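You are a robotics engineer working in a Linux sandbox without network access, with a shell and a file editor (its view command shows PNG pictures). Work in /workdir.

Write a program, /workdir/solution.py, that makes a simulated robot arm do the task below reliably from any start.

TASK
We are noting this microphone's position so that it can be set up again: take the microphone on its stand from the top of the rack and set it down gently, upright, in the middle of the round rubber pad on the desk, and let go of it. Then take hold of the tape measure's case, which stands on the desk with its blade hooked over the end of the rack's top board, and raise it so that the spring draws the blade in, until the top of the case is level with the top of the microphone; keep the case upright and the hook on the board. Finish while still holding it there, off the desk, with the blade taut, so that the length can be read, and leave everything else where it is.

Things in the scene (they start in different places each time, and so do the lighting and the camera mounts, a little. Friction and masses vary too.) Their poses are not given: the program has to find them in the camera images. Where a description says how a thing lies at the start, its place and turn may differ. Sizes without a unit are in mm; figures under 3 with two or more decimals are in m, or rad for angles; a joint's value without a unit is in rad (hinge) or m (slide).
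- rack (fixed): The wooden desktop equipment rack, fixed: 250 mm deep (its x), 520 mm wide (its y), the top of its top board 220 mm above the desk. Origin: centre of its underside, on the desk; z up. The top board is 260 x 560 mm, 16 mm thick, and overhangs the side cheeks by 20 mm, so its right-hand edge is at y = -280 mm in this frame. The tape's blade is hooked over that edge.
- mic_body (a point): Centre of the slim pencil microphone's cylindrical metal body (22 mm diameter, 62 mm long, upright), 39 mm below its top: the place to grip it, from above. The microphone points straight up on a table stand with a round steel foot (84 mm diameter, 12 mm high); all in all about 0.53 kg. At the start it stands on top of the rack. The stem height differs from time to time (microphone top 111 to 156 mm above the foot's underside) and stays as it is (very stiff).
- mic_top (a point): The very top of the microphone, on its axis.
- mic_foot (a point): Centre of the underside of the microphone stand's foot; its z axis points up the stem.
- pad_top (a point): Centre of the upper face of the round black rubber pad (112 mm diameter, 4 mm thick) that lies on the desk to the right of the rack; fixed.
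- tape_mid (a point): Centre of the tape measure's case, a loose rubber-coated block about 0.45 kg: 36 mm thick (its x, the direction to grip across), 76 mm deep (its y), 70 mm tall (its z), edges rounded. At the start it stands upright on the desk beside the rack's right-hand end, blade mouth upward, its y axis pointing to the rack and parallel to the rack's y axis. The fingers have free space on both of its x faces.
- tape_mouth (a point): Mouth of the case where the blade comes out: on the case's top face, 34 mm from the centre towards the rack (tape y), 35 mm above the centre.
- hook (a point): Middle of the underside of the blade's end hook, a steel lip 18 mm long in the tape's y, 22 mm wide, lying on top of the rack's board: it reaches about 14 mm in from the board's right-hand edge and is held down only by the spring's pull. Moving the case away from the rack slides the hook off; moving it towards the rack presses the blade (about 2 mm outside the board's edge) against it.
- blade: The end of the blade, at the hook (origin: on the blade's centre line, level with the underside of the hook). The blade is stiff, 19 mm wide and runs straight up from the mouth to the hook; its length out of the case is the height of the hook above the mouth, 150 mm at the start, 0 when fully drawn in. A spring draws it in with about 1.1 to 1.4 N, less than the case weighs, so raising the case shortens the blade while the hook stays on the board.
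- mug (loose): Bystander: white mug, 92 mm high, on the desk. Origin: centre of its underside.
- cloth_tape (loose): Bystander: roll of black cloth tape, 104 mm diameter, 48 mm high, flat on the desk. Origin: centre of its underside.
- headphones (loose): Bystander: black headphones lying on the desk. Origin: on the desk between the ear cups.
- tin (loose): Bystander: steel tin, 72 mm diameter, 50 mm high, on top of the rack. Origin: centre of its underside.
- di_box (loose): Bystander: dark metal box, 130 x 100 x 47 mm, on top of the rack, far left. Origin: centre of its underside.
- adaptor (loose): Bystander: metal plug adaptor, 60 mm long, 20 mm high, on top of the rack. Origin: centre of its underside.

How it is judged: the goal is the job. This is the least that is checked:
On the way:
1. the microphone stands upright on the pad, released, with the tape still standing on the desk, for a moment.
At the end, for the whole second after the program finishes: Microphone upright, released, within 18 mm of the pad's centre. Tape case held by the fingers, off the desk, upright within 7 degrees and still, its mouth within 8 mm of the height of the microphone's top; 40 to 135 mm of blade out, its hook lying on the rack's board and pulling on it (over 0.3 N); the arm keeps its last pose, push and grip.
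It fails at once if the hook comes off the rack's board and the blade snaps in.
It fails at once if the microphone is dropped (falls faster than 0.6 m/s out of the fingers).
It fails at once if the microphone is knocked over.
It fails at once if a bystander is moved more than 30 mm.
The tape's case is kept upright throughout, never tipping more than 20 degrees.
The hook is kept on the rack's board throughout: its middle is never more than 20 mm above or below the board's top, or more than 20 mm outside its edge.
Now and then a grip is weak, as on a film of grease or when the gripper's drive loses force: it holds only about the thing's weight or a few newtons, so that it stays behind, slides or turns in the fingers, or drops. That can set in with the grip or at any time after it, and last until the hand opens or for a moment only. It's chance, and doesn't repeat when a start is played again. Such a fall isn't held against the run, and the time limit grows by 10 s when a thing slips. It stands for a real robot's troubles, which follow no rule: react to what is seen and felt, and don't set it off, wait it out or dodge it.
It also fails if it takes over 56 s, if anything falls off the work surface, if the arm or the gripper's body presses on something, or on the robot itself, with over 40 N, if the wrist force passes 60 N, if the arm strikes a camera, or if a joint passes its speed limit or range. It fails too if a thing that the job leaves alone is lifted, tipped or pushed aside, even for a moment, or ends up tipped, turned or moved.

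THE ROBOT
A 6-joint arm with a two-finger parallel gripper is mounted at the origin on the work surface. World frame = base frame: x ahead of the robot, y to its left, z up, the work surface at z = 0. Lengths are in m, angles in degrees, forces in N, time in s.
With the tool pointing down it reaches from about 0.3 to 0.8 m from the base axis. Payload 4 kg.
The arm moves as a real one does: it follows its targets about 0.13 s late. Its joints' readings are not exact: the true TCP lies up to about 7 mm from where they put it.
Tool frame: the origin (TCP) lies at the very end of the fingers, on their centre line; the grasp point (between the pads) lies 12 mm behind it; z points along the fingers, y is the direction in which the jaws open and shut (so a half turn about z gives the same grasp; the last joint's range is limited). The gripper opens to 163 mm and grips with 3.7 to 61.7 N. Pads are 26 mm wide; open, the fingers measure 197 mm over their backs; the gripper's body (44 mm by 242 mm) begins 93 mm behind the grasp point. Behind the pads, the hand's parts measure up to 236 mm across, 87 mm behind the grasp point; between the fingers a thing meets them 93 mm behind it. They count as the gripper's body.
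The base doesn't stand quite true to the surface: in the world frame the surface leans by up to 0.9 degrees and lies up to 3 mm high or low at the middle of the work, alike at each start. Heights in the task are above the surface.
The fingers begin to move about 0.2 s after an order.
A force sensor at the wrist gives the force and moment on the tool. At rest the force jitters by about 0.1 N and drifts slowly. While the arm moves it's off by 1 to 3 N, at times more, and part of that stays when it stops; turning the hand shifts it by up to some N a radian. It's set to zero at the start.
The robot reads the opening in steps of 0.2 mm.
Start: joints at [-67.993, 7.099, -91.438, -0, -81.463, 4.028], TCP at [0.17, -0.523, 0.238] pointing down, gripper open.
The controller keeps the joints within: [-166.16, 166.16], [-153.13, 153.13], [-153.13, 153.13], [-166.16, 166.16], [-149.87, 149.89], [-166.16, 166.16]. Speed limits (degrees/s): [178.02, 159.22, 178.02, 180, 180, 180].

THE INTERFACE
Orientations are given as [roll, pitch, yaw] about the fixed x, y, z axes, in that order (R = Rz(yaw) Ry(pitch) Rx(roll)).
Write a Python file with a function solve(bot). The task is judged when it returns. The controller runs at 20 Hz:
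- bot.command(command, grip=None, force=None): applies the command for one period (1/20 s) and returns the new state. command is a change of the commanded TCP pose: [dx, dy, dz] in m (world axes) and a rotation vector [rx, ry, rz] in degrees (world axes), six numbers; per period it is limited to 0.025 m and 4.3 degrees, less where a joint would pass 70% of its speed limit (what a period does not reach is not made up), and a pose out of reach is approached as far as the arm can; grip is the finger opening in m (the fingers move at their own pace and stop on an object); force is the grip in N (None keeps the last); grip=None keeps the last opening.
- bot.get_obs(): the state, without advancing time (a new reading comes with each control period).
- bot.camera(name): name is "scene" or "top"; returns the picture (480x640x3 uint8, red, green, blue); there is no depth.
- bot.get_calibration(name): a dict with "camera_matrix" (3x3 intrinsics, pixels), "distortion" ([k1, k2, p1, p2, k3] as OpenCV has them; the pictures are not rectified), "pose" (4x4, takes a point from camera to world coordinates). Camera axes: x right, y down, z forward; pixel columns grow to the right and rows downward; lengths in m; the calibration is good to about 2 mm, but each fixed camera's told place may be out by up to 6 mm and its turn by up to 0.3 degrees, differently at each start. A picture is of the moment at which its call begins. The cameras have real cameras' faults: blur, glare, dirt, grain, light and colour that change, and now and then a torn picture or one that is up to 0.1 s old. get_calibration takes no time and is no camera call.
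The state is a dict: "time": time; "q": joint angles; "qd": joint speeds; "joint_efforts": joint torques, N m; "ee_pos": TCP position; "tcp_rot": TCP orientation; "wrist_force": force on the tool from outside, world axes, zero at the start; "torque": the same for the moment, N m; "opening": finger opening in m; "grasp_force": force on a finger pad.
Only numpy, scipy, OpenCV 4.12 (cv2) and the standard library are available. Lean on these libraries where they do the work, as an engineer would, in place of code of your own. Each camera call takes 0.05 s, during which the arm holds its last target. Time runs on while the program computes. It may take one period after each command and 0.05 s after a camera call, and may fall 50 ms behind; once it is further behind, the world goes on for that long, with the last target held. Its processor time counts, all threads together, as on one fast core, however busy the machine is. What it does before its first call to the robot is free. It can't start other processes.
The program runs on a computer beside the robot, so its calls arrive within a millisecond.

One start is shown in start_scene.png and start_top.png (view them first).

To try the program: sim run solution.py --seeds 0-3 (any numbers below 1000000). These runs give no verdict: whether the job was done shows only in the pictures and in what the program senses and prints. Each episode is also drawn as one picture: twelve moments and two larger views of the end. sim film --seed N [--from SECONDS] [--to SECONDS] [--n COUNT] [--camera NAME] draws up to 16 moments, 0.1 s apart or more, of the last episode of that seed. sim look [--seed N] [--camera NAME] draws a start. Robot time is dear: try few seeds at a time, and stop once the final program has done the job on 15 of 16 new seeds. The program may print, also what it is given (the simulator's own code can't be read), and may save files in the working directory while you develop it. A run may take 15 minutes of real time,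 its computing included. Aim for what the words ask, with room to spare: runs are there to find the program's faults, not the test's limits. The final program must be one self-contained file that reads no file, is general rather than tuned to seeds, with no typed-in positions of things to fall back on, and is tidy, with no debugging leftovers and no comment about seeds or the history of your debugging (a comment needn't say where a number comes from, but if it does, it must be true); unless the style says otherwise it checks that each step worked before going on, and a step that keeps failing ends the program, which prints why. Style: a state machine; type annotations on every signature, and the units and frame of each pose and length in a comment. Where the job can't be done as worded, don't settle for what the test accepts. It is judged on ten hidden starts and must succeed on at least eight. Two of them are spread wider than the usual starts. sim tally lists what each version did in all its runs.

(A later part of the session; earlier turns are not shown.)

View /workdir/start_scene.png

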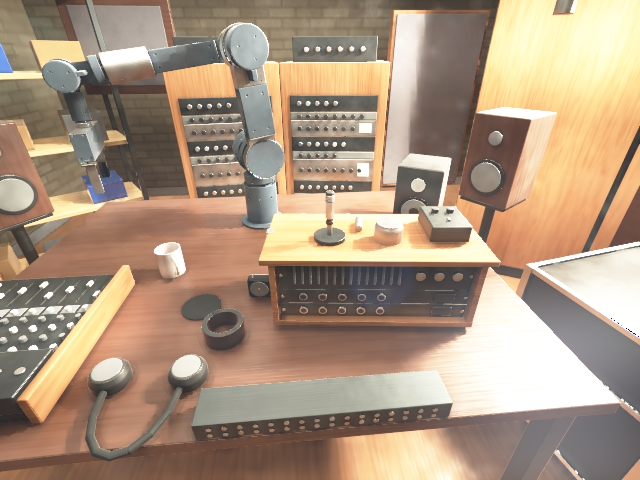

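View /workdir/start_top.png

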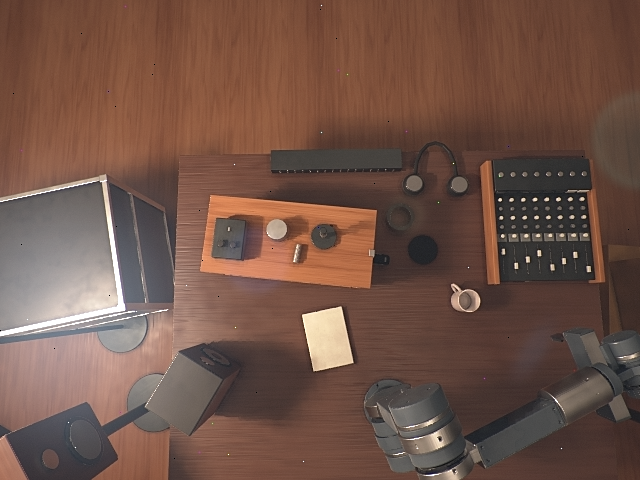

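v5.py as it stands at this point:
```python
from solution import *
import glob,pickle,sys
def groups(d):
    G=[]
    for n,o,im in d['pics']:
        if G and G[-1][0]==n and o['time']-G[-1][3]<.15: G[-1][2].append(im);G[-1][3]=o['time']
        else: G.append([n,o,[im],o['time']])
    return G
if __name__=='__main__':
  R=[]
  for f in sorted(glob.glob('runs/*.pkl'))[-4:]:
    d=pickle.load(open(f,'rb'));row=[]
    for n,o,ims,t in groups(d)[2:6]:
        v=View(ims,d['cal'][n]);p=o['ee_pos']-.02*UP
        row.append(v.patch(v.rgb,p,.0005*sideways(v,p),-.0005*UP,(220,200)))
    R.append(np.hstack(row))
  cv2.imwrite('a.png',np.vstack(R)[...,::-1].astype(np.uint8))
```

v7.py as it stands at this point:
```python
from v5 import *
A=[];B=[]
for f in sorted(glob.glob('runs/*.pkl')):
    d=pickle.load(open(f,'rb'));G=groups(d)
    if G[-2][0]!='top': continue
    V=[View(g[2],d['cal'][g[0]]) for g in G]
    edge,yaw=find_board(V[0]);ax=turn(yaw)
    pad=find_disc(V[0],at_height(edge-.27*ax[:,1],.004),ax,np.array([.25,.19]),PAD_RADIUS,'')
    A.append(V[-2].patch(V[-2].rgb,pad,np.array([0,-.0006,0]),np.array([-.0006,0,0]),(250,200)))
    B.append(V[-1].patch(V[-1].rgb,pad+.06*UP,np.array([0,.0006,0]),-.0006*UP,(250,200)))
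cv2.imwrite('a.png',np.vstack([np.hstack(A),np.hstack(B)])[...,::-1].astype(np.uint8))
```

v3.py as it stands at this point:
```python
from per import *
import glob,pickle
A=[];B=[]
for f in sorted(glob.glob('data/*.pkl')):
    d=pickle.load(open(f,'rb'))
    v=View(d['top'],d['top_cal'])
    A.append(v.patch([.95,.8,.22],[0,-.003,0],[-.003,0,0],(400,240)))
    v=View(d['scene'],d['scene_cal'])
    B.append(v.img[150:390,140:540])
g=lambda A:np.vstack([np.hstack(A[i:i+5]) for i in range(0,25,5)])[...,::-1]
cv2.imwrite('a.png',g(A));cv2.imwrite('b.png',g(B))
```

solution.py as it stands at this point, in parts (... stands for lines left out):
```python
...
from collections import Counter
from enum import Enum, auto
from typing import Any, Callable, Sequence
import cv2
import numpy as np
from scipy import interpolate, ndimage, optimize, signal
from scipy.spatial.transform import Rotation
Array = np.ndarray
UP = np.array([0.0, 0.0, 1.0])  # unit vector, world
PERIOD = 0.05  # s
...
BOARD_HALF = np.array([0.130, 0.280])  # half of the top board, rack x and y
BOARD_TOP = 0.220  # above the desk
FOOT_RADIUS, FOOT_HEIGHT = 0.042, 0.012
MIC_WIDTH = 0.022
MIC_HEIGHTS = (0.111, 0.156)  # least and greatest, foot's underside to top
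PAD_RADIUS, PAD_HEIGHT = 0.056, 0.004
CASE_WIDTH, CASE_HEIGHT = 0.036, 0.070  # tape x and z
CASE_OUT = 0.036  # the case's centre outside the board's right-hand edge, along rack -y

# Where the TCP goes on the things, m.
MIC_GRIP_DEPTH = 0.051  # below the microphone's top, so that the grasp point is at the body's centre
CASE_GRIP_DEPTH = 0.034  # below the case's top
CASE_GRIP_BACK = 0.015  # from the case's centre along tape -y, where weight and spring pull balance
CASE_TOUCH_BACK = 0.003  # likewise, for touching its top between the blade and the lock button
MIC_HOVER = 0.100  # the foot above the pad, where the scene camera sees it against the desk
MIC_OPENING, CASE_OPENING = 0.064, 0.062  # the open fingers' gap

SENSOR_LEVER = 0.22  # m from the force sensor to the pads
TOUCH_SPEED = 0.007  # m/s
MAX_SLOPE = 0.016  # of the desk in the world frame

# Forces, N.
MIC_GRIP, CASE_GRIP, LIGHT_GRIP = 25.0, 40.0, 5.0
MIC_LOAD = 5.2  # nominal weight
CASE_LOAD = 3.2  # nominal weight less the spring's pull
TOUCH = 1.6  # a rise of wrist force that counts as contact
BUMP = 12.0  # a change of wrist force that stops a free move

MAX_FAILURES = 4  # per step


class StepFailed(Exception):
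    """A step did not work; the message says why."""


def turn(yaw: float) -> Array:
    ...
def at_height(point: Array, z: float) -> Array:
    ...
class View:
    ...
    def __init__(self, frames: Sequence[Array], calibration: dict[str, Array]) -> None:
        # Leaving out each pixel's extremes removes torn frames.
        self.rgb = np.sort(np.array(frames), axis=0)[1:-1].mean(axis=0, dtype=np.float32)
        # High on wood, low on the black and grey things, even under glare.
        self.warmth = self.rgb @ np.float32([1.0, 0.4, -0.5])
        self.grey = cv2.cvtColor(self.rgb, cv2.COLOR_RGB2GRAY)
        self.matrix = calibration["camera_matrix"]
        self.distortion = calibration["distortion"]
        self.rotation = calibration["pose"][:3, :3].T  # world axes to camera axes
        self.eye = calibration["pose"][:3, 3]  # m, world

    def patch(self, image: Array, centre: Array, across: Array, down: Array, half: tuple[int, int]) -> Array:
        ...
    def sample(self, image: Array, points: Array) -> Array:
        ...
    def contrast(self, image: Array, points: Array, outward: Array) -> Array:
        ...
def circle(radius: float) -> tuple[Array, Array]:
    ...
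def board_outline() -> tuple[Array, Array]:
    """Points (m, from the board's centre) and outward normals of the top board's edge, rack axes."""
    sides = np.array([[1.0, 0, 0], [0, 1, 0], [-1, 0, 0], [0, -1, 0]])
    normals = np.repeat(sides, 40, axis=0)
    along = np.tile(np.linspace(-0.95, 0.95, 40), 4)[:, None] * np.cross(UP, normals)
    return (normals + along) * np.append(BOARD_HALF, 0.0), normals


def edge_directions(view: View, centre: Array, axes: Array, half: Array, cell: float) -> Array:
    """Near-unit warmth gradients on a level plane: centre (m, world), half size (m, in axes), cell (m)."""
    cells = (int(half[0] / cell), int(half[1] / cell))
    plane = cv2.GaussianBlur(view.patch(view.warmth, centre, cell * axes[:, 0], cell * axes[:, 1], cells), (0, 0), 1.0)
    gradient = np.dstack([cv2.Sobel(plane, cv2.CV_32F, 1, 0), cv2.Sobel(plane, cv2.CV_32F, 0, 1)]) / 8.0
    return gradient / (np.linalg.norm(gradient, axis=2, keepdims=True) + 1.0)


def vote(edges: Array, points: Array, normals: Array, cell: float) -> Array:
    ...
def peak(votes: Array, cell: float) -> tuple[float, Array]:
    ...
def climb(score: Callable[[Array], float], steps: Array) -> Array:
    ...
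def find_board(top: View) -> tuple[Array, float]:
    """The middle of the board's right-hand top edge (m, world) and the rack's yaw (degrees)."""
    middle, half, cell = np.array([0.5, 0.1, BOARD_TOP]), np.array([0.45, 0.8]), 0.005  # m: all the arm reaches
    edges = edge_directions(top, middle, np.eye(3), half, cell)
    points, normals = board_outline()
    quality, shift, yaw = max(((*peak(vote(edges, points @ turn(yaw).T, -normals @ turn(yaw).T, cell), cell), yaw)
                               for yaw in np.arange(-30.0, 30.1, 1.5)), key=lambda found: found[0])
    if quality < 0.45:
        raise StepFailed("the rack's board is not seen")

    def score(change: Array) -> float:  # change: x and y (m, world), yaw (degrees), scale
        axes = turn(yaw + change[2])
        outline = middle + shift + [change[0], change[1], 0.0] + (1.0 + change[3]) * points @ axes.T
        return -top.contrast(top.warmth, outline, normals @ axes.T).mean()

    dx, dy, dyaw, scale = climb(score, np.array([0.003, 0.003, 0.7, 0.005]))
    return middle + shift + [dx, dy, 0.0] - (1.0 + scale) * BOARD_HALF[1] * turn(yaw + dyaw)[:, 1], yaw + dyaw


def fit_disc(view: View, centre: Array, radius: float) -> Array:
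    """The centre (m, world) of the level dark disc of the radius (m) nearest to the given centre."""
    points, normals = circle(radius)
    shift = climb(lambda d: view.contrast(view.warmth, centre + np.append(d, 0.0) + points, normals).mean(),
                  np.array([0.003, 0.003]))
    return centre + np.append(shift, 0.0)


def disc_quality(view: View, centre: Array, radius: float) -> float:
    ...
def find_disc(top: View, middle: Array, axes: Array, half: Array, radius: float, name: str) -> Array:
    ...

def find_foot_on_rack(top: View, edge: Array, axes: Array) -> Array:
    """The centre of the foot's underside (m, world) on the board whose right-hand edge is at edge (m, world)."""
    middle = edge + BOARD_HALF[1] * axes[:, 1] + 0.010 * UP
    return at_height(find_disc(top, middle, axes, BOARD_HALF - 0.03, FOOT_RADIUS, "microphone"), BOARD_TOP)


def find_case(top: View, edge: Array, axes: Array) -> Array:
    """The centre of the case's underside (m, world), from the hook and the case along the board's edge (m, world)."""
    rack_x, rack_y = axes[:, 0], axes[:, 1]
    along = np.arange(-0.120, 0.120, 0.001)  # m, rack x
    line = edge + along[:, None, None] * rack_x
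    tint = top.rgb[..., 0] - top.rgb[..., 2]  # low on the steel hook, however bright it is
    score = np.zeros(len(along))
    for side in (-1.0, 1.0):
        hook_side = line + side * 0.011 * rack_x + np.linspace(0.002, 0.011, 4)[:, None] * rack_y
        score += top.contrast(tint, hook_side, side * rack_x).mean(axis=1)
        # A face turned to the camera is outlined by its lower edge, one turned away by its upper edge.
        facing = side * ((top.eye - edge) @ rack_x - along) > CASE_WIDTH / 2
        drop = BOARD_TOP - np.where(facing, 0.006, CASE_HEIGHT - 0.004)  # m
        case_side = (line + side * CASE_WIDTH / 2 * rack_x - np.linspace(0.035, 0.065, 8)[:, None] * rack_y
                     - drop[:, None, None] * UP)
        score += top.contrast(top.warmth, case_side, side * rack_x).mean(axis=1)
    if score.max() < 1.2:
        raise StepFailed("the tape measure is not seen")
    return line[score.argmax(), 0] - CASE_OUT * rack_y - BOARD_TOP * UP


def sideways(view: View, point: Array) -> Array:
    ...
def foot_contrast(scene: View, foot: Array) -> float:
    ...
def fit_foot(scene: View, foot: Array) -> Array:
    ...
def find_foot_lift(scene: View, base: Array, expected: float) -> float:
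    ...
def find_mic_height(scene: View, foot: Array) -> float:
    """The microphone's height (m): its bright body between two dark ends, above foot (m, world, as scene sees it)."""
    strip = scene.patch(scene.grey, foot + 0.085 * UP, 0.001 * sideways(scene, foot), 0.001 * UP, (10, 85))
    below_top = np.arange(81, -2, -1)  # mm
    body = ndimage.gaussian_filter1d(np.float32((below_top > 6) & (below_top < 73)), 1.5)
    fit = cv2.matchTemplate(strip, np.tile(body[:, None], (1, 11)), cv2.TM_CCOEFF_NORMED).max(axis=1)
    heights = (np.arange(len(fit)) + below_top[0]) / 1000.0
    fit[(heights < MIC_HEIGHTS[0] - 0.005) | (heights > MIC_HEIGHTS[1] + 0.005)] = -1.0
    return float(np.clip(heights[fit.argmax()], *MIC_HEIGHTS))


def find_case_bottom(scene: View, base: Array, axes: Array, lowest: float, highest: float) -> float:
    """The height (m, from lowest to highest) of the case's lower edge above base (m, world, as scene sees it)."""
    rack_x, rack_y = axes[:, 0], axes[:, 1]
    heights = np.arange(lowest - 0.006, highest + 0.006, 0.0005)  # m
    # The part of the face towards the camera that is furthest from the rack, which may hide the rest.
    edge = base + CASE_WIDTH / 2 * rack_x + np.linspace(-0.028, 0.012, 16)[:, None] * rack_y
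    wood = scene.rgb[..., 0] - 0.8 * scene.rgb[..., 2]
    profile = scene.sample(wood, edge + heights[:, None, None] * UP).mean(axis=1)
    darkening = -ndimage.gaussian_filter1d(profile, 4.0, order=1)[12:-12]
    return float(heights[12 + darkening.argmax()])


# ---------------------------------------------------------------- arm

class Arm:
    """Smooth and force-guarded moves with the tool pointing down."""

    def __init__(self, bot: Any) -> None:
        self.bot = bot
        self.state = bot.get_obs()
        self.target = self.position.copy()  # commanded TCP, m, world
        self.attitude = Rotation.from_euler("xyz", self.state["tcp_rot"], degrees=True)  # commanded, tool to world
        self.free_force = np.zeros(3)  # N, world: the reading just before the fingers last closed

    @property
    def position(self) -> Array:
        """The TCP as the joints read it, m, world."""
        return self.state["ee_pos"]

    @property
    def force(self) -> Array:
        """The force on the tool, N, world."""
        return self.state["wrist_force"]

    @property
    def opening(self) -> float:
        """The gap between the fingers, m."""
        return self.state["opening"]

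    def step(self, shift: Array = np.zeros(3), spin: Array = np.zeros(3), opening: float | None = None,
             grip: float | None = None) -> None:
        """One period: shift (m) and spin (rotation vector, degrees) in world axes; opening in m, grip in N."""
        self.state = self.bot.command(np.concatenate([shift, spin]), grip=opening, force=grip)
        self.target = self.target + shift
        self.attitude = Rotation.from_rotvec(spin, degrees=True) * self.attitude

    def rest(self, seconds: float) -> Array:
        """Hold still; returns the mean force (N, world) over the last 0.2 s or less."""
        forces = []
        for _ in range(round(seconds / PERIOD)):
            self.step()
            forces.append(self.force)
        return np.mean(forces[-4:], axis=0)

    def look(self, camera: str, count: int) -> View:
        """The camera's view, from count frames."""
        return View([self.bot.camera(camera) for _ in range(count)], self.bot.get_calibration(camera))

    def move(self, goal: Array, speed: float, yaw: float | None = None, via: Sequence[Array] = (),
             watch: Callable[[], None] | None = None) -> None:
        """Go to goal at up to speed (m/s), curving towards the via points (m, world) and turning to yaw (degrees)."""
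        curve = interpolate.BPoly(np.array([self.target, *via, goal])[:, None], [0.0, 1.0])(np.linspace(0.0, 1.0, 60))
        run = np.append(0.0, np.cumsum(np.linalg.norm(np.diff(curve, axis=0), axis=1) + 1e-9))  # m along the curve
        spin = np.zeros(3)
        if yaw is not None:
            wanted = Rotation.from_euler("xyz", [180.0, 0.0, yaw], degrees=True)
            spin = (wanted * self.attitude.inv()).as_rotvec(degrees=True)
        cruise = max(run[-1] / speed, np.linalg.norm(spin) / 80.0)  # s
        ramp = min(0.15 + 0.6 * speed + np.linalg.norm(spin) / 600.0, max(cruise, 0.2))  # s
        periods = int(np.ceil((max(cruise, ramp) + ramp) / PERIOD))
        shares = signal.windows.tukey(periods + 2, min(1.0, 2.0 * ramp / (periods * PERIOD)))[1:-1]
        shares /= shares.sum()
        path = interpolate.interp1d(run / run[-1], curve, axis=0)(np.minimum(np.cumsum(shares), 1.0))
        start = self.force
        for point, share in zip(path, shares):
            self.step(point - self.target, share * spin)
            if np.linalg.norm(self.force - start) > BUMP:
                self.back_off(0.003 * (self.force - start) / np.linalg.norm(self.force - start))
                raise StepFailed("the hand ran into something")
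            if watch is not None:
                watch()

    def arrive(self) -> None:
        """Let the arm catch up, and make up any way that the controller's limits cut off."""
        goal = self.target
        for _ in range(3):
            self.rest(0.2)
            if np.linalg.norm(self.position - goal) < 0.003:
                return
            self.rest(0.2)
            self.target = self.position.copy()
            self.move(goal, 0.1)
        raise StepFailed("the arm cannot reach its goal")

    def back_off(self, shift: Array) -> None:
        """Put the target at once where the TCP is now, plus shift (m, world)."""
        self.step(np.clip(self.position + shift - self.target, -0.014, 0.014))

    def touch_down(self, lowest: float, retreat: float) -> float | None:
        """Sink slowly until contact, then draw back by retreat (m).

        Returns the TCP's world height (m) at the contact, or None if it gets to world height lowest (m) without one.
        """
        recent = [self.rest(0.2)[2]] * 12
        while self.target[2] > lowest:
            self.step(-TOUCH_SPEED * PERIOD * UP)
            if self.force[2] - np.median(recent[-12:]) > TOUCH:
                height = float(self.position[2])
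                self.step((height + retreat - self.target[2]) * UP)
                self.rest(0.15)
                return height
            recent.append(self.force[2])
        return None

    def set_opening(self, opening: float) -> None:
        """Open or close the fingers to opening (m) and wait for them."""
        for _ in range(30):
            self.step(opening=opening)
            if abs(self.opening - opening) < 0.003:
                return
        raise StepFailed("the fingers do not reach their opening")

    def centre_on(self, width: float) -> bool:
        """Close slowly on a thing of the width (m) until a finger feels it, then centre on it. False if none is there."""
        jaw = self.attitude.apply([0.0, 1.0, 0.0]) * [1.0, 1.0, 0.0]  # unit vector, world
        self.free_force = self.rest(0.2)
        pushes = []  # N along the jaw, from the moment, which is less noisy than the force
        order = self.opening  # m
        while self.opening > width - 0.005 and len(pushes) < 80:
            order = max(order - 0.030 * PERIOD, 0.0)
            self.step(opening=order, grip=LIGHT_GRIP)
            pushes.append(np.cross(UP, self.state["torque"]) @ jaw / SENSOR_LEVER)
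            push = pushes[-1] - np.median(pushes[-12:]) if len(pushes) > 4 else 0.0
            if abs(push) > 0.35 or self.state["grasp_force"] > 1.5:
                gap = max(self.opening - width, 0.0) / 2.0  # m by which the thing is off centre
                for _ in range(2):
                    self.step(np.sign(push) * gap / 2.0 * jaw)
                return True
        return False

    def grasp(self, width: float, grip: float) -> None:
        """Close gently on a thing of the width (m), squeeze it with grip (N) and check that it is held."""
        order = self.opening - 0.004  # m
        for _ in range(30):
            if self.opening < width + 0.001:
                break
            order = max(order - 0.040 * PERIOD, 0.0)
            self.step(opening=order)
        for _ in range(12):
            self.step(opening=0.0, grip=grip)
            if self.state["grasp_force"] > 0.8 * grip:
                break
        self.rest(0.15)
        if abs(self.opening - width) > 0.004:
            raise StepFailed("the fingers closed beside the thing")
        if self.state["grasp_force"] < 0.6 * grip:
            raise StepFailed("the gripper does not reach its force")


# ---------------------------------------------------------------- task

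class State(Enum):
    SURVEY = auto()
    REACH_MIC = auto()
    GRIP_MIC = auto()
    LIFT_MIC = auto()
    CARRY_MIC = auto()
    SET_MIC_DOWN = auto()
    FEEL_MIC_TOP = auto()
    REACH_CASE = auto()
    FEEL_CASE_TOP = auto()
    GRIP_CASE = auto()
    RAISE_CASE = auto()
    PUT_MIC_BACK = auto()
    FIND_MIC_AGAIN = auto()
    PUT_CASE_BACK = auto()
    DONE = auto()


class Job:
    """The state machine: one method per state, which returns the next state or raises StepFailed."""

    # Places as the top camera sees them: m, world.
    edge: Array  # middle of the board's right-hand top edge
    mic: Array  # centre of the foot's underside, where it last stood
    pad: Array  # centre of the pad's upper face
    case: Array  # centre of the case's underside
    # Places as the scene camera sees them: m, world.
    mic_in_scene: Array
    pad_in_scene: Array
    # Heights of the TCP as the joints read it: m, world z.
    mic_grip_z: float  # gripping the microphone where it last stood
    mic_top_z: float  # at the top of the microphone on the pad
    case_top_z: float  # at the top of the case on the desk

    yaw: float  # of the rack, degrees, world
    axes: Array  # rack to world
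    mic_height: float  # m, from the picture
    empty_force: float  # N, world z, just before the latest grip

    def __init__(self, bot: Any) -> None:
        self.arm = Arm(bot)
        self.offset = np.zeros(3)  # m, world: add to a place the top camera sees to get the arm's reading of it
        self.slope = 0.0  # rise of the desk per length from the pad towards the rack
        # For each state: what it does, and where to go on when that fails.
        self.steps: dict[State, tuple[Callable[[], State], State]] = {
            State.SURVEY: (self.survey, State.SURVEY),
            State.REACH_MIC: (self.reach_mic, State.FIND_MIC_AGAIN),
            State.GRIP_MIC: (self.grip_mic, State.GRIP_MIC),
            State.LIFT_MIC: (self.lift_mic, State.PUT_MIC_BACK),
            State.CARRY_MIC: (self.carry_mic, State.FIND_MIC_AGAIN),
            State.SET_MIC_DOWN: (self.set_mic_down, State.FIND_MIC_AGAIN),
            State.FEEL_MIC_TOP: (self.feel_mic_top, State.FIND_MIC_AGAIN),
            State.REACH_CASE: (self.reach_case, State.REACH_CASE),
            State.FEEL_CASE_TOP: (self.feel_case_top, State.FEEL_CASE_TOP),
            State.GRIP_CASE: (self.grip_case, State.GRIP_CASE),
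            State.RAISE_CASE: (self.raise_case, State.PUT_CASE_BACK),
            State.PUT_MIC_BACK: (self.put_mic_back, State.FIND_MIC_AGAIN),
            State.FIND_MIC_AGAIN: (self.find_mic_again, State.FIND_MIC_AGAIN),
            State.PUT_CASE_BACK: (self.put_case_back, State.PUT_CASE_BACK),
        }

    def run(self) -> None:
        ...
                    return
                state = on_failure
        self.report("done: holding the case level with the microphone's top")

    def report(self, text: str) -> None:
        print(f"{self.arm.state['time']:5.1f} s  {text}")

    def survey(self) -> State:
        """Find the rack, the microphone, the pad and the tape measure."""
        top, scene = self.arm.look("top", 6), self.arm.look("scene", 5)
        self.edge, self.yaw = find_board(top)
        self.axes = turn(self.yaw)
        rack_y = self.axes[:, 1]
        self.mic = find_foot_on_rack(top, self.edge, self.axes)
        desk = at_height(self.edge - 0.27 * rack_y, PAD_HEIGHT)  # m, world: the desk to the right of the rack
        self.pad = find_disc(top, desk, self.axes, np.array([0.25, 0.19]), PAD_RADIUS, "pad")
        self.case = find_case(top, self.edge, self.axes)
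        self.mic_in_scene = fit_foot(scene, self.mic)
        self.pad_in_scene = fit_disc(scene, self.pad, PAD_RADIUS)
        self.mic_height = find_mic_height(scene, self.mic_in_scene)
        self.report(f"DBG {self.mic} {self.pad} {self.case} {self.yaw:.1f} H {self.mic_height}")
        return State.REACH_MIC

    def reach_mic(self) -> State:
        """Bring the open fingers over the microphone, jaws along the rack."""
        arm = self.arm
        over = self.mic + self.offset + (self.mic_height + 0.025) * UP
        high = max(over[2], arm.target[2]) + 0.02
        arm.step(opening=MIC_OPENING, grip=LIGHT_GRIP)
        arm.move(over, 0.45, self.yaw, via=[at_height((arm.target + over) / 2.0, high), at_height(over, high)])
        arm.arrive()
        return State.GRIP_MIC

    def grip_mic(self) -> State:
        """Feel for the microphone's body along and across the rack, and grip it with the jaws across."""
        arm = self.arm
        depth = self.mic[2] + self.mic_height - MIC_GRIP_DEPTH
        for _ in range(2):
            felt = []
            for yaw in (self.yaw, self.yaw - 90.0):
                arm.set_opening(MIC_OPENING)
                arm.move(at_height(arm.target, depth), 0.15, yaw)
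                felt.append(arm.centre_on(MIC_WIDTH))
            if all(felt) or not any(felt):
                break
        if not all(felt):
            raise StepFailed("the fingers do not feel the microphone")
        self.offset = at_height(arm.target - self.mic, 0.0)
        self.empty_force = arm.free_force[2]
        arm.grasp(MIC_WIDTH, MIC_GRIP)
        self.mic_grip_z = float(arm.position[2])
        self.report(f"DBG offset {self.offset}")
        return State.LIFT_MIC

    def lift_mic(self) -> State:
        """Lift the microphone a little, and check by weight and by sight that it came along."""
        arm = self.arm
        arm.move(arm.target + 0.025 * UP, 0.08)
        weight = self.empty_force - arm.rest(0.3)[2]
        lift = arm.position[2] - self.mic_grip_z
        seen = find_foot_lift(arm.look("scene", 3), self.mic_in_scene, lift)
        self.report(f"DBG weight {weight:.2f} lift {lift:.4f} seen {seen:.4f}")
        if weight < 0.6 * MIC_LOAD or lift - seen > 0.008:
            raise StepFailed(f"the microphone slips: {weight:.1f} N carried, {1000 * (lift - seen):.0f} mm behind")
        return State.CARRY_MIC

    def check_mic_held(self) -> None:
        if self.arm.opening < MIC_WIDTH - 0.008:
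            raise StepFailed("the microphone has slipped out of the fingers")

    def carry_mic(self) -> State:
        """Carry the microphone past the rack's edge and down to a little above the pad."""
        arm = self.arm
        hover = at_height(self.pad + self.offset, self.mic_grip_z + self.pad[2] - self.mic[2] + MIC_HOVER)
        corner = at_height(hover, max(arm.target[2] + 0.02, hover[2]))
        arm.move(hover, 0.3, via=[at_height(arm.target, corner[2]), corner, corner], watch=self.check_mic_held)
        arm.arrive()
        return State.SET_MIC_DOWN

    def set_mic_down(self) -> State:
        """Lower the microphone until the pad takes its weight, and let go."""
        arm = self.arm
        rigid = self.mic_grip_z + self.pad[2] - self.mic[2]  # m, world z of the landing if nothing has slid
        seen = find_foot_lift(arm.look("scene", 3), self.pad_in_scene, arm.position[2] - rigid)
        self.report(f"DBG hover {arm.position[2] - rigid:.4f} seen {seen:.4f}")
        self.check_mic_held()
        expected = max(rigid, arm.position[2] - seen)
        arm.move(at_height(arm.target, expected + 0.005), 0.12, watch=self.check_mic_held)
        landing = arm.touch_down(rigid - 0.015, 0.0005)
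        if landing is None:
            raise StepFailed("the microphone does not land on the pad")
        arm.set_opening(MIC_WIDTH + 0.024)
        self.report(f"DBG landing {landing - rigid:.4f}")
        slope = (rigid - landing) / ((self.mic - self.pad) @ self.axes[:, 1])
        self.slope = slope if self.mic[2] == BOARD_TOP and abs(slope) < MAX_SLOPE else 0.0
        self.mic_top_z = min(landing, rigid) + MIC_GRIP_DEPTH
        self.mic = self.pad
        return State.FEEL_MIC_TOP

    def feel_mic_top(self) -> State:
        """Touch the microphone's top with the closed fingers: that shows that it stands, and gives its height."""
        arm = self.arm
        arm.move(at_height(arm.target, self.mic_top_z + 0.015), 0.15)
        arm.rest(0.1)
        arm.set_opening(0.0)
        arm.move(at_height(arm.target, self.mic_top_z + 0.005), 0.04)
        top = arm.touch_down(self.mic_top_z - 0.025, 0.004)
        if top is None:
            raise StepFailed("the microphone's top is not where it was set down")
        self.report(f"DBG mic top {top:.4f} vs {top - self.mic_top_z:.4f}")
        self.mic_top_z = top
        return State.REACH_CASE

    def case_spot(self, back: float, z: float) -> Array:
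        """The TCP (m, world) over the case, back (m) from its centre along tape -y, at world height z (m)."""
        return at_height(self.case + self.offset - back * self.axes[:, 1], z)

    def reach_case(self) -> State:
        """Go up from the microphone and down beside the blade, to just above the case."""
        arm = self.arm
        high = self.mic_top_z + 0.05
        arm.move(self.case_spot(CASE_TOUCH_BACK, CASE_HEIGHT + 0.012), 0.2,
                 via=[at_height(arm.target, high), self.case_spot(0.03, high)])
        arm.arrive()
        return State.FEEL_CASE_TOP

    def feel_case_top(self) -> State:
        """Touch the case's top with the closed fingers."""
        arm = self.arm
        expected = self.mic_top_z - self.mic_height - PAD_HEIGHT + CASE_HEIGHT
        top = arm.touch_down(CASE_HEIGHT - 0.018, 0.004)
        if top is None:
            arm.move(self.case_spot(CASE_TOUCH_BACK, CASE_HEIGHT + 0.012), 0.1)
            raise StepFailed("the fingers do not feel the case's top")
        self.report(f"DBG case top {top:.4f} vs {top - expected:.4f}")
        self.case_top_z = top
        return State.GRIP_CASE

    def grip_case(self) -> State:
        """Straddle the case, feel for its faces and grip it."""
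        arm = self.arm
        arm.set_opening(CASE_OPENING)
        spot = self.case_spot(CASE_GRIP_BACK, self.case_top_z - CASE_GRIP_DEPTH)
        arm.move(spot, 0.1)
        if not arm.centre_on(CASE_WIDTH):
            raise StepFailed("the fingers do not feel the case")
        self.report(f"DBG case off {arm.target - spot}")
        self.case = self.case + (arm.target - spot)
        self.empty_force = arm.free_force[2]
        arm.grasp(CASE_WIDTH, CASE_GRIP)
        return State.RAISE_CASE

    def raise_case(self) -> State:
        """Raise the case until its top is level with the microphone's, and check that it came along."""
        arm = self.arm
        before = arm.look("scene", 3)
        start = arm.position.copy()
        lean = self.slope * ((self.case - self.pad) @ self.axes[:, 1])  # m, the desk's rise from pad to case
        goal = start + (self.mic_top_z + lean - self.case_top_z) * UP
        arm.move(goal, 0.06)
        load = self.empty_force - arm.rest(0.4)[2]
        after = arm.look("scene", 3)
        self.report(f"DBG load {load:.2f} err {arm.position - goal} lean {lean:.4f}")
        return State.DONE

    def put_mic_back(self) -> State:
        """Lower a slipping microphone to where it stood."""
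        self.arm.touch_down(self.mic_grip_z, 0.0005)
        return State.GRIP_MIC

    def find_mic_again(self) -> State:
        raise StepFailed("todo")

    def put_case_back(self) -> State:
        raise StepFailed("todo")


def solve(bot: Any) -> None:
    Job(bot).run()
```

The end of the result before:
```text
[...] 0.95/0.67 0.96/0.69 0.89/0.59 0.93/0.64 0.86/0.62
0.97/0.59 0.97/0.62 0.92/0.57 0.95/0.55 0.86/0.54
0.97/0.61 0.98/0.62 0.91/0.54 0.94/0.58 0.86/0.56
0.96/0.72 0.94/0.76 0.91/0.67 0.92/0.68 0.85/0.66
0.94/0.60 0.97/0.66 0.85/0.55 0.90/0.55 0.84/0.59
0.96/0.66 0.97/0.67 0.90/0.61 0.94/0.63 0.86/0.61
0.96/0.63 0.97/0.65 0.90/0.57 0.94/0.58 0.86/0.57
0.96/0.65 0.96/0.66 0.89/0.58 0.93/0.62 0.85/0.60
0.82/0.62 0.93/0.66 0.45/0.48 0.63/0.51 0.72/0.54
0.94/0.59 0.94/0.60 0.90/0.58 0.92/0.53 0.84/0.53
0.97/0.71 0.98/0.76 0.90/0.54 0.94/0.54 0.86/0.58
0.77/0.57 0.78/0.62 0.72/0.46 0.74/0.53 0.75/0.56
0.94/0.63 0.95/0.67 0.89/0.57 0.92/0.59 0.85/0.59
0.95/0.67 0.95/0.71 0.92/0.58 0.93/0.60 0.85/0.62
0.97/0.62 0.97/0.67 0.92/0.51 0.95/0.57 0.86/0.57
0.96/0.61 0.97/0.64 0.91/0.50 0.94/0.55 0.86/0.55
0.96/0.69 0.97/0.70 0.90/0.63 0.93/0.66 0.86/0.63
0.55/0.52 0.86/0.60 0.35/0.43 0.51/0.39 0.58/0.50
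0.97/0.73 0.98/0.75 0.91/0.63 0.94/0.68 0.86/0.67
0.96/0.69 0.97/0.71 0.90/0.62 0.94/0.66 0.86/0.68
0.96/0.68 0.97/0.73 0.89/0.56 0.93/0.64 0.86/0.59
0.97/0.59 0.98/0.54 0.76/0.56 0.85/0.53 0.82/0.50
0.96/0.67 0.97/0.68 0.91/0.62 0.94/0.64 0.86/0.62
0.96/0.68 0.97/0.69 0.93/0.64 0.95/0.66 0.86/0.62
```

```bash
cd /workdir; python3 - <<'E'
s=open('solution.py').read()
def rep(a,b,n=1):
    global s
    assert s.count(a)>=1,a
    s=s.replace(a,b)
def between(a,b,new):
    global s
    i=s.index(a);j=s.index(b,i);s=s[:i]+new+s[j:]

# ---- vision
rep('''        # High on wood, low on the black and grey things, even under glare.
        self.warmth = self.rgb @ np.float32([1.0, 0.4, -0.5])
        self.grey = cv2.cvtColor(self.rgb, cv2.COLOR_RGB2GRAY)
''','''        self.brightness = self.rgb @ np.float32([1.0, 1.0, 0.0])
        self.warmth = self.rgb @ np.float32([1.0, 0.4, -0.5])  # high on wood, low on black and grey things
''')
rep("scene.grey","scene.brightness")
rep('''def edge_directions(view: View, centre''','''def edge_directions(view: View, image: Array, centre''')
rep("Near-unit warmth gradients on","Near-unit gradients of the image on")
rep("view.patch(view.warmth, centre, cell","view.patch(image, centre, cell")
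rep("edge_directions(top, middle, np.eye(3)","edge_directions(top, top.brightness, middle, np.eye(3)")
rep("quality < 0.45","quality < 0.6")
rep("-top.contrast(top.warmth, outline","-top.contrast(top.brightness, outline")
between("def fit_disc","def find_case(",'''def fit_disc(view: View, image: Array, centre: Array, radius: float) -> Array:
    """The centre (m, world) of the level disc of the radius (m), dark in the image, nearest to the given centre."""
    points, normals = circle(radius)
    shift = climb(lambda d: view.contrast(image, centre + np.append(d, 0.0) + points, normals).mean(),
                  np.array([0.003, 0.003]))
    return centre + np.append(shift, 0.0)


def disc_quality(view: View, image: Array, centre: Array, radius: float) -> float:
    """Near 1 where a disc (m, world) is dark all over and ends at its radius; rings and smaller discs score low."""
    points, normals = circle(radius)
    rings = np.array([0.45 * points, 0.7 * points, points - 0.003 * normals, points + 0.004 * normals])
    values = view.sample(image, centre + rings)
    spread = np.median(np.abs(values[3] - np.median(values[:3])))
    return float(np.clip((values[3] - values[:3].max(axis=0)) / (spread + 5.0), -1.0, 1.0).mean())


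def find_disc(top: View, image: Array, middle: Array, axes: Array, half: Array, radius: float) -> tuple[float, Array]:
    """Quality (up to 2) and centre (m, world) of the best dark disc within half (m, in axes) of middle (m, world)."""
    cell = 0.003  # m
    votes = vote(edge_directions(top, image, middle, axes, half + radius, cell), *circle(radius), cell)
    found = []
    for _ in range(4):
        fit, shift = peak(votes, cell)
        cv2.circle(votes, cv2.minMaxLoc(votes)[3], 10, 0.0, -1)
        centre = fit_disc(top, image, middle + axes @ shift, radius)
        found.append((fit + disc_quality(top, image, centre, radius), centre))
    return max(found, key=lambda candidate: candidate[0])


def find_pad(top: View, edge: Array, axes: Array) -> Array:
    """The centre of the pad's upper face (m, world), on the desk beyond the board's right-hand edge (m, world)."""
    middle = at_height(edge - 0.27 * axes[:, 1], PAD_HEIGHT)
    quality, centre = find_disc(top, top.warmth, middle, axes, np.array([0.25, 0.19]), PAD_RADIUS)
    if quality < CLEAR_DISC:
        raise StepFailed("the pad is not seen")
    return centre


def find_foot_on_rack(top: View, edge: Array, axes: Array) -> Array | None:
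    """The centre of the foot's underside (m, world), if it is on the board that ends at edge (m, world)."""
    middle = edge + BOARD_HALF[1] * axes[:, 1] + 0.010 * UP
    quality, centre = find_disc(top, top.warmth, middle, axes, BOARD_HALF - 0.02, FOOT_RADIUS)
    return at_height(centre, BOARD_TOP) if quality > CLEAR_DISC else None


def find_foot_on_desk(top: View, near: Array) -> Array | None:
    """The centre of the foot's underside (m, world), if it is on the desk or the pad around near (m, world)."""
    dullness = top.rgb @ np.float32([1.2, -1.0, -1.0])  # the steel is lighter than the pad and bluer than the desk
    quality, centre = find_disc(top, dullness, at_height(near, FOOT_HEIGHT), np.eye(3), np.full(2, 0.12), FOOT_RADIUS)
    print("DBG", quality, centre)
    return at_height(centre, 0.0) if quality > FAINT_DISC else None


''')
between("def find_case_bottom","# ---------------------------------------------------------------- arm",'''def find_case_bottom(scene: View, base: Array, axes: Array, expected: float, below: float) -> float:
    """The height (m) of the case's lower edge above base (m, world, as scene sees it).

    It is looked for from below (m) under the expected height (m) to a little over it.
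    """
    heights = np.arange(expected - below - 0.006, expected + 0.016, 0.0005)  # m
    # The part of the face towards the camera that is furthest from the rack, which may hide the rest.
    edge = base + CASE_WIDTH / 2 * axes[:, 0] + np.linspace(-0.028, 0.014, 16)[:, None] * axes[:, 1]
    red, rest = (np.log(scene.sample(image, edge + heights[:, None, None] * UP).mean(axis=1) + 10.0)
                 for image in (scene.rgb[..., 0], scene.rgb[..., 1:].mean(axis=2)))
    darkening = -ndimage.gaussian_filter1d(red - 0.6 * rest, 5.0, order=1)  # from wood to rubber, little by shadow
    edges = heights[signal.find_peaks(darkening, height=0.6 * darkening.max())[0]]
    if len(edges) == 0:
        raise StepFailed("the case's lower edge is not seen")
    return float(edges[np.abs(edges - expected).argmin()])


''')
rep("MAX_FAILURES = 4","CLEAR_DISC, FAINT_DISC = 1.3, 0.9  # least quality of a disc against wood, and against the pad\nMAX_FAILURES = 4")

# ---- arm
rep('''            if np.linalg.norm(self.force - start) > BUMP:
                self.back_off(0.003 * (self.force - start) / np.linalg.norm(self.force - start))
                raise''','''            push = np.linalg.norm(self.force - start)
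            if push > BUMP and np.linalg.norm(self.force) > np.linalg.norm(start):
                self.halt(0.005 * (self.force - start) / push)
                raise''')
rep('''            if watch is not None:
                watch()
''','''            if holding is not None and self.opening < holding - 0.008:
                self.halt(np.zeros(3))
                raise StepFailed("it has slipped out of the fingers")
''')
between("             watch: Callable","        curve =",'''             holding: float | None = None) -> None:
        """Go to goal at up to speed (m/s), curving towards the via points (m, world) and turning to yaw (degrees).

        Stops if the hand meets something, or if a thing of the width holding (m) leaves the fingers.
        """
''')
between("    def back_off","    def touch_down",'''    def halt(self, shift: Array) -> None:
        """Stop at once where the TCP is now, plus shift (m, world)."""
        goal = self.position + shift
        for _ in range(4):
            self.step(np.clip(goal - self.target, -0.014, 0.014))

''')
rep("def centre_on(self, width: float) -> bool:\n        \"\"\"Close slowly on a thing of the width (m) until a finger feels it, then centre on it. False if none is there.\"\"\"",
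    "def centre_on(self, width: float, speed: float) -> bool:\n        \"\"\"Close at speed (m/s) until a finger feels a thing of the width (m), then centre on it. False if none.\"\"\"")
rep("order - 0.030 * PERIOD","order - speed * PERIOD")
rep('''        if self.state["grasp_force"] < 0.6 * grip:
            raise StepFailed("the gripper does not reach its force")
''','''
    def load(self, seconds: float) -> float:
        """The weight (N) that hangs in the fingers, after holding still for the time (s)."""
        return float(self.free_force[2] - self.rest(seconds)[2])
''')
rep("MIC_OPENING, CASE_OPENING = 0.064, 0.062","MIC_OPENING, CASE_OPENING = 0.064, 0.060")

# ---- task
rep("    empty_force: float  # N, world z, just before the latest grip\n","    case_edge: float  # m, the case's lower edge above case_in_scene while it stands on the desk\n")
rep("    pad_in_scene: Array\n","    pad_in_scene: Array\n    case_in_scene: Array\n")
rep("    case_top_z: float  # at the top of the case on the desk\n","    case_top_z: float  # at the top of the case on the desk\n    case_grip_z: float  # gripping the case on the desk\n")
rep("        self.slope = 0.0  # rise","        self.offset_known = False\n        self.slope = 0.0  # rise")
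rep("State.GRIP_MIC: (self.grip_mic, State.GRIP_MIC)","State.GRIP_MIC: (self.grip_mic, State.FIND_MIC_AGAIN)")
between("    def survey","def solve",'''    def survey(self) -> State:
        """Find the rack, the microphone, the pad and the tape measure."""
        top, scene = self.arm.look("top", 6), self.arm.look("scene", 6)
        self.edge, self.yaw = find_board(top)
        self.axes = turn(self.yaw)
        mic = find_foot_on_rack(top, self.edge, self.axes)
        if mic is None:
            raise StepFailed("the microphone is not seen on the rack")
        self.mic, self.mic_in_scene = mic, fit_foot(scene, mic)
        self.mic_height = find_mic_height(scene, self.mic_in_scene)
        self.pad = find_pad(top, self.edge, self.axes)
        self.pad_in_scene = fit_disc(scene, scene.warmth, self.pad, PAD_RADIUS)
        self.case = find_case(top, self.edge, self.axes)
        self.case_in_scene = self.case + self.pad_in_scene - self.pad
        self.case_edge = find_case_bottom(scene, self.case_in_scene, self.axes, CASE_EDGE, 0.010)
        self.report(f"DBG {self.mic} {self.pad} {self.case} {self.yaw:.1f} H {self.mic_height} edge {self.case_edge:.4f}")
        return State.REACH_MIC

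    def mic_yaws(self) -> tuple[float, ...]:
        """The hand's yaws (degrees, world) for feeling the microphone: jaws along the rack if need be, then across."""
        return (self.yaw - 90.0,) if self.offset_known else (self.yaw, self.yaw - 90.0)

    def reach_mic(self) -> State:
        """Bring the open fingers over the microphone."""
        arm = self.arm
        over = self.mic + self.offset + (self.mic_height + 0.025) * UP
        high = max(over[2], arm.target[2]) + 0.02
        arm.step(opening=MIC_OPENING, grip=LIGHT_GRIP)
        arm.move(over, 0.45, self.mic_yaws()[0], via=[at_height((arm.target + over) / 2.0, high), at_height(over, high)])
        arm.arrive()
        return State.GRIP_MIC

    def grip_mic(self) -> State:
        """Centre on the microphone's body by feel and grip it; the first time, that ties the camera to the arm."""
        arm = self.arm
        depth = self.mic[2] + self.mic_height - MIC_GRIP_DEPTH
        felt: list[bool] = []
        for _ in range(2):
            felt = []
            for yaw in self.mic_yaws():
                arm.set_opening(MIC_OPENING)
                arm.move(at_height(arm.target, depth), 0.15, yaw)
                felt.append(arm.centre_on(MIC_WIDTH, 0.030))
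            if all(felt) or not any(felt):
                break
        if not all(felt):
            raise StepFailed("the fingers do not feel the microphone")
        if not self.offset_known:
            self.offset, self.offset_known = at_height(arm.target - self.mic, 0.0), True
        arm.grasp(MIC_WIDTH, MIC_GRIP)
        self.mic_grip_z = float(arm.position[2])
        self.report(f"DBG offset {self.offset}")
        return State.LIFT_MIC

    def mic_lift(self) -> float:
        """How far (m) the foot is above where it stood: by sight on the rack, where it shows clearly."""
        lift = float(self.arm.position[2] - self.mic_grip_z)
        if self.mic[2] < BOARD_TOP:
            return lift
        return find_foot_lift(self.arm.look("scene", 3), self.mic_in_scene, lift)

    def lift_mic(self) -> State:
        """Lift the microphone a little, and check by weight and by sight that it came along."""
        arm = self.arm
        arm.check_grip(MIC_GRIP)
        arm.move(arm.target + 0.025 * UP, 0.08, holding=MIC_WIDTH)
        load = arm.load(0.3)
        slid = arm.position[2] - self.mic_grip_z - self.mic_lift()
        self.report(f"DBG weight {load:.2f} slid {slid:.4f}")
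        if load < 0.6 * MIC_LOAD or slid > 0.005:
            raise StepFailed(f"the microphone slips: {load:.1f} N carried, {1000 * slid:.0f} mm behind")
        arm.check_grip(MIC_GRIP)
        return State.CARRY_MIC

    def carry_mic(self) -> State:
        """Carry the microphone past the rack's edge and down to a little above the pad."""
        arm = self.arm
        hover = at_height(self.pad + self.offset, self.mic_grip_z + self.pad[2] - self.mic[2] + MIC_HOVER)
        corner = at_height(hover, max(arm.target[2] + 0.02, hover[2]))
        if self.mic[2] < BOARD_TOP:  # first rise clear of the things on the desk
            arm.move(at_height(arm.target, corner[2]), 0.2, holding=MIC_WIDTH)
        arm.move(hover, 0.3, via=[at_height(arm.target, corner[2]), corner, corner], holding=MIC_WIDTH)
        arm.arrive()
        return State.SET_MIC_DOWN

    def set_mic_down(self) -> State:
        """Lower the microphone until the pad takes its weight, and let go."""
        arm = self.arm
        rigid = self.mic_grip_z + self.pad[2] - self.mic[2]  # m, world z of the landing if nothing has slid
        seen = find_foot_lift(arm.look("scene", 3), self.pad_in_scene, arm.position[2] - rigid)
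        self.report(f"DBG hover {arm.position[2] - rigid:.4f} seen {seen:.4f}")
        arm.move(at_height(arm.target, max(rigid + 0.003, arm.position[2] - seen + 0.009)), 0.12, holding=MIC_WIDTH)
        if arm.load(0.2) < 1.0:  # it has slid down on to the pad by itself
            landing = rigid
        else:
            landing = arm.touch_down(rigid - 0.015, 0.001)
        if landing is None or arm.opening < MIC_WIDTH - 0.008:
            raise StepFailed("the microphone did not land on the pad in the fingers")
        arm.set_opening(MIC_WIDTH + 0.024)
        self.report(f"DBG landing {landing - rigid:.4f}")
        if self.mic[2] == BOARD_TOP:
            slope = (rigid - landing) / ((self.mic - self.pad) @ self.axes[:, 1])
            self.slope = slope if abs(slope) < MAX_SLOPE else 0.0
        self.mic_top_z = min(landing, rigid) + MIC_GRIP_DEPTH
        return State.FEEL_MIC_TOP

    def feel_mic_top(self) -> State:
        """Touch the microphone's top with the closed fingers: that shows that it stands, and gives its height."""
        arm = self.arm
        arm.move(at_height(arm.target, self.mic_top_z + 0.010), 0.15)
        for _ in range(4):
            if arm.shut():
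                break
            arm.set_opening(MIC_WIDTH + 0.024)
            arm.move(arm.target + 0.012 * UP, 0.1)
        top = arm.touch_down(PAD_HEIGHT + MIC_HEIGHTS[0] - 0.015, 0.008)
        if top is None:
            raise StepFailed("the microphone's top is not where it was set down")
        self.report(f"DBG mic top {top:.4f} vs {top - self.mic_top_z:.4f}")
        self.mic_top_z = top
        return State.REACH_CASE

    def case_spot(self, back: float, z: float) -> Array:
        """The TCP (m, world) over the case, back (m) from its centre along tape -y, at world height z (m)."""
        return at_height(self.case + self.offset - back * self.axes[:, 1], z)

    def reach_case(self) -> State:
        """Go up from the microphone and down beside the blade, to just above the case."""
        arm = self.arm
        high = self.mic_top_z + 0.06
        arm.move(self.case_spot(CASE_TOUCH_BACK, CASE_HEIGHT + 0.010), 0.2,
                 via=[at_height(arm.target, high), self.case_spot(0.03, high)])
        arm.arrive()
        return State.FEEL_CASE_TOP

    def feel_case_top(self) -> State:
        """Touch the case's top with the closed fingers."""
        top = self.arm.touch_down(CASE_HEIGHT - 0.018, 0.008)
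        if top is None:
            self.arm.move(self.case_spot(CASE_TOUCH_BACK, CASE_HEIGHT + 0.010), 0.1)
            raise StepFailed("the fingers do not feel the case's top")
        self.report(f"DBG case top {top:.4f}")
        self.case_top_z = top
        return State.GRIP_CASE

    def grip_case(self) -> State:
        """Straddle the case, centre on it by feel and grip it."""
        arm = self.arm
        arm.set_opening(CASE_OPENING)
        spot = self.case_spot(CASE_GRIP_BACK, self.case_top_z - CASE_GRIP_DEPTH)
        arm.move(spot, 0.1)
        if not arm.centre_on(CASE_WIDTH, 0.020):
            raise StepFailed("the fingers do not feel the case")
        self.report(f"DBG case off {arm.target - spot}")
        self.case = self.case + (arm.target - spot)
        arm.grasp(CASE_WIDTH, CASE_GRIP)
        self.case_grip_z = float(arm.position[2])
        return State.RAISE_CASE

    def case_lift(self) -> float:
        """How far (m) the case is above the desk, by sight."""
        lift = float(self.arm.position[2] - self.case_grip_z)
        return find_case_bottom(self.arm.look("scene", 4), self.case_in_scene, self.axes, self.case_edge + lift,
                                min(lift + 0.005, CASE_GRIP_DEPTH)) - self.case_edge

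    def raise_case(self) -> State:
        """Raise the case until its top is level with the microphone's, and check that it came along."""
        arm = self.arm
        lean = self.slope * ((self.case - self.pad) @ self.axes[:, 1])  # m, the desk's rise from pad to case
        goal = at_height(arm.position, self.case_grip_z + self.mic_top_z + lean - self.case_top_z)
        for stop in (arm.target + 0.012 * UP, goal):
            arm.check_grip(CASE_GRIP)
            arm.move(stop, 0.06, holding=CASE_WIDTH)
            load = arm.load(0.3)
            if load < 0.6 * CASE_LOAD:
                raise StepFailed(f"the case slips: {load:.1f} N carried")
        slid = arm.position[2] - self.case_grip_z - self.case_lift()
        self.report(f"DBG load {load:.2f} slid {slid:.4f} err {arm.position - goal} lean {lean:.4f}")
        if slid > 0.0045 or arm.load(PERIOD) < 0.6 * CASE_LOAD:
            raise StepFailed(f"the case slips: {1000 * slid:.0f} mm behind")
        arm.check_grip(CASE_GRIP)
        return State.DONE

    def put_back(self, grip_z: float, lift: Callable[[], float], opening: float) -> None:
        """Lower what still hangs in the fingers to where it was gripped (m, world z), and open to opening (m)."""
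        arm = self.arm
        if arm.load(0.15) > 1.0 and arm.position[2] > grip_z + 0.002:
            arm.move(arm.target - max(lift() - 0.006, 0.0) * UP, 0.06)
            if arm.load(0.15) > 1.0:
                arm.touch_down(grip_z - 0.002, 0.001)
        arm.set_opening(opening)

    def put_mic_back(self) -> State:
        """Stand a slipping microphone down again for a new grip."""
        self.put_back(self.mic_grip_z, self.mic_lift, MIC_OPENING)
        return State.GRIP_MIC

    def put_case_back(self) -> State:
        """Stand a slipping case down again for a new grip."""
        self.put_back(self.case_grip_z, self.case_lift, CASE_OPENING)
        return State.GRIP_CASE

    def find_mic_again(self) -> State:
        """Let go, take the arm out of the top camera's way and look where the microphone stands now."""
        arm = self.arm
        if arm.opening > MIC_WIDTH - 0.008 and arm.state["grasp_force"] > 1.0 and arm.load(0.2) > 0.6 * MIC_LOAD:
            return State.CARRY_MIC  # it is still in the fingers
        lost_at = arm.position - self.offset
        arm.set_opening(MIC_OPENING)
        over_rack = (lost_at - self.edge) @ self.axes[:, 1] > -0.05
        clear = BOARD_TOP + (self.mic_height + 0.03 if over_rack else 0.06)
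        arm.move(at_height(arm.target, max(clear, arm.target[2])), 0.3)
        aside = turn(-35.0) @ at_height(self.pad, 0.0)
        arm.move(at_height(0.45 * aside / np.linalg.norm(aside), arm.target[2]), 0.45)
        top = arm.look("top", 8)
        mic = find_foot_on_rack(top, self.edge, self.axes)
        if mic is not None:
            self.mic_in_scene = self.mic_in_scene + mic - self.mic
        else:
            mic = find_foot_on_desk(top, lost_at)
        if mic is None:
            raise StepFailed("the microphone is not seen standing anywhere")
        on_pad = np.linalg.norm((mic - self.pad)[:2]) < PAD_RADIUS
        self.mic = at_height(mic, PAD_HEIGHT) if on_pad else mic
        return State.REACH_MIC


''')
rep("    def load(self",'''    def check_grip(self, grip: float) -> None:
        """Check that the fingers still press with about grip (N)."""
        if self.state["grasp_force"] < 0.6 * grip:
            raise StepFailed(f"the grip has weakened to {self.state['grasp_force']:.1f} N")

    def load(self''')
rep("    def centre_on",'''    def shut(self) -> bool:
        """Shut the fingers lightly; False if something is between them."""
        for _ in range(16):
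            self.step(opening=0.0, grip=LIGHT_GRIP)
            if self.opening < 0.003:
                return True
        return False

    def centre_on''')
rep("CASE_OUT = 0.036","CASE_EDGE = 0.011  # about how far up the case's face its rounded lower edge appears to the scene camera\nCASE_OUT = 0.036")
open('solution.py','w').write(s)
E
cat > v7.py <<'E'
from v5 import *
for f in sorted(glob.glob('runs/*.pkl')):
    d=pickle.load(open(f,'rb'));G=groups(d)
    if G[-2][0]!='top': continue
    V=[View(g[2],d['cal'][g[0]]) for g in G]
    edge,yaw=find_board(V[0]);ax=turn(yaw);pad=find_pad(V[0],edge,ax)
    print(pad,find_foot_on_rack(V[-2],edge,ax),find_disc(V[-2],V[-2].warmth,edge+.28*ax[:,1]+.01*UP,ax,BOARD_HALF-.02,.042)[0]);find_foot_on_desk(V[-2],pad);find_foot_on_desk(V[0],pad)
for f in sorted(glob.glob('data/*.pkl')):
    d=pickle.load(open(f,'rb'));V=[View(d[n],d[n+'_cal']) for n in('top','scene')]
    edge,yaw=find_board(V[0]);ax=turn(yaw);pad=find_pad(V[0],edge,ax);m=find_foot_on_rack(V[0],edge,ax);c=find_case(V[0],edge,ax)
    print('%.1f %.3f %.4f'%(yaw,find_mic_height(V[1],fit_foot(V[1],m)),find_case_bottom(V[1],c+fit_disc(V[1],V[1].warmth,pad,.056)-pad,ax,.011,.01)),end=' ');find_foot_on_desk(V[0],pad)
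E
python3 v7.py
```

```text
[ 0.48585495 -0.17671788  0.004     ] None 1.0536892712116241
DBG 1.6863558888435364 [ 0.50402663 -0.15193431  0.012     ]
DBG 1.184094786643982 [ 0.38530931 -0.28472731  0.012     ]
[ 0.51042656 -0.21284979  0.004     ] None 1.0066004395484924
DBG 1.6104074716567993 [ 0.53355331 -0.1898493   0.012     ]
DBG 1.061139464378357 [ 0.51024229 -0.20153764  0.012     ]
[ 0.57211331 -0.1552959   0.004     ] None 0.9328414499759674
DBG 1.423950970172882 [ 0.57722571 -0.13775032  0.012     ]
DBG 0.9036913514137268 [ 0.56184769 -0.14585058  0.012     ]
3.0 0.152 0.0105 DBG 1.009336531162262 [ 0.58655215 -0.12872963  0.012     ]
1.2 0.153 0.0100 DBG 0.8313381969928741 [ 0.49260457 -0.16070283  0.012     ]
-5.9 0.140 0.0105 DBG 0.6200737208127975 [ 0.59602304 -0.17891453  0.012     ]
6.2 0.129 0.0095 DBG 1.1637049317359924 [ 0.48307256 -0.02545021  0.012     ]
-6.8 0.119 0.0115 DBG 0.9358277022838593 [ 0.48978219 -0.10264748  0.012     ]
-3.2 0.148 0.0100 DBG 1.0309953391551971 [ 0.49149062 -0.06128229  0.012     ]
3.8 0.127 0.0110 DBG 0.8488482236862183 [ 0.52849237 -0.16722872  0.012     ]
-6.7 0.151 0.0080 DBG 0.8285454213619232 [ 0.4966234  -0.22964878  0.012     ]
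-3.6 0.135 0.0105 DBG 1.0722341537475586 [ 0.51239687 -0.20198495  0.012     ]
3.7 0.146 0.0160 DBG 1.0302932858467102 [ 0.60731411 -0.2324367   0.012     ]
-4.6 0.130 0.0105 DBG 1.1344679594039917 [ 0.50381419 -0.08303477  0.012     ]
-3.8 0.114 0.0105 DBG 0.8803541958332062 [ 0.52413883 -0.05088351  0.012     ]
-6.4 0.145 0.0125 DBG 0.8950693607330322 [ 0.51754581 -0.15740798  0.012     ]
-3.4 0.127 0.0100 DBG 0.8621239066123962 [ 0.56121275 -0.13361583  0.012     ]
5.2 0.130 0.0100 DBG 0.9945146143436432 [ 0.46818906 -0.23892037  0.012     ]
-6.2 0.149 0.0120 DBG 1.2158936858177185 [ 0.32209623 -0.3185096   0.012     ]
-2.1 0.154 0.0145 DBG 1.1132614016532898 [ 0.56834053 -0.11696456  0.012     ]
2.7 0.126 0.0115 DBG 1.0974675416946411 [ 0.55568194 -0.08541225  0.012     ]
-6.1 0.111 0.0080 DBG 0.9699888527393341 [ 0.59021336 -0.16320981  0.012     ]
-5.8 0.138 0.0105 DBG 1.0489738881587982 [ 0.4835235  -0.11036165  0.012     ]
0.3 0.146 0.0080 DBG 0.8444978594779968 [ 0.5573303 -0.1974953  0.012    ]
1.9 0.145 0.0120 DBG 1.1918844282627106 [ 0.38539815 -0.28474468  0.012     ]
-5.8 0.142 0.0140 DBG 1.1520601511001587 [ 0.46406337 -0.05900664  0.012     ]
-5.7 0.126 0.0170 DBG 1.016556441783905 [ 0.51830711 -0.16746476  0.012     ]
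0.1 0.137 0.0140 DBG 1.1392542719841003 [ 0.42105482 -0.12318473  0.012     ]
```

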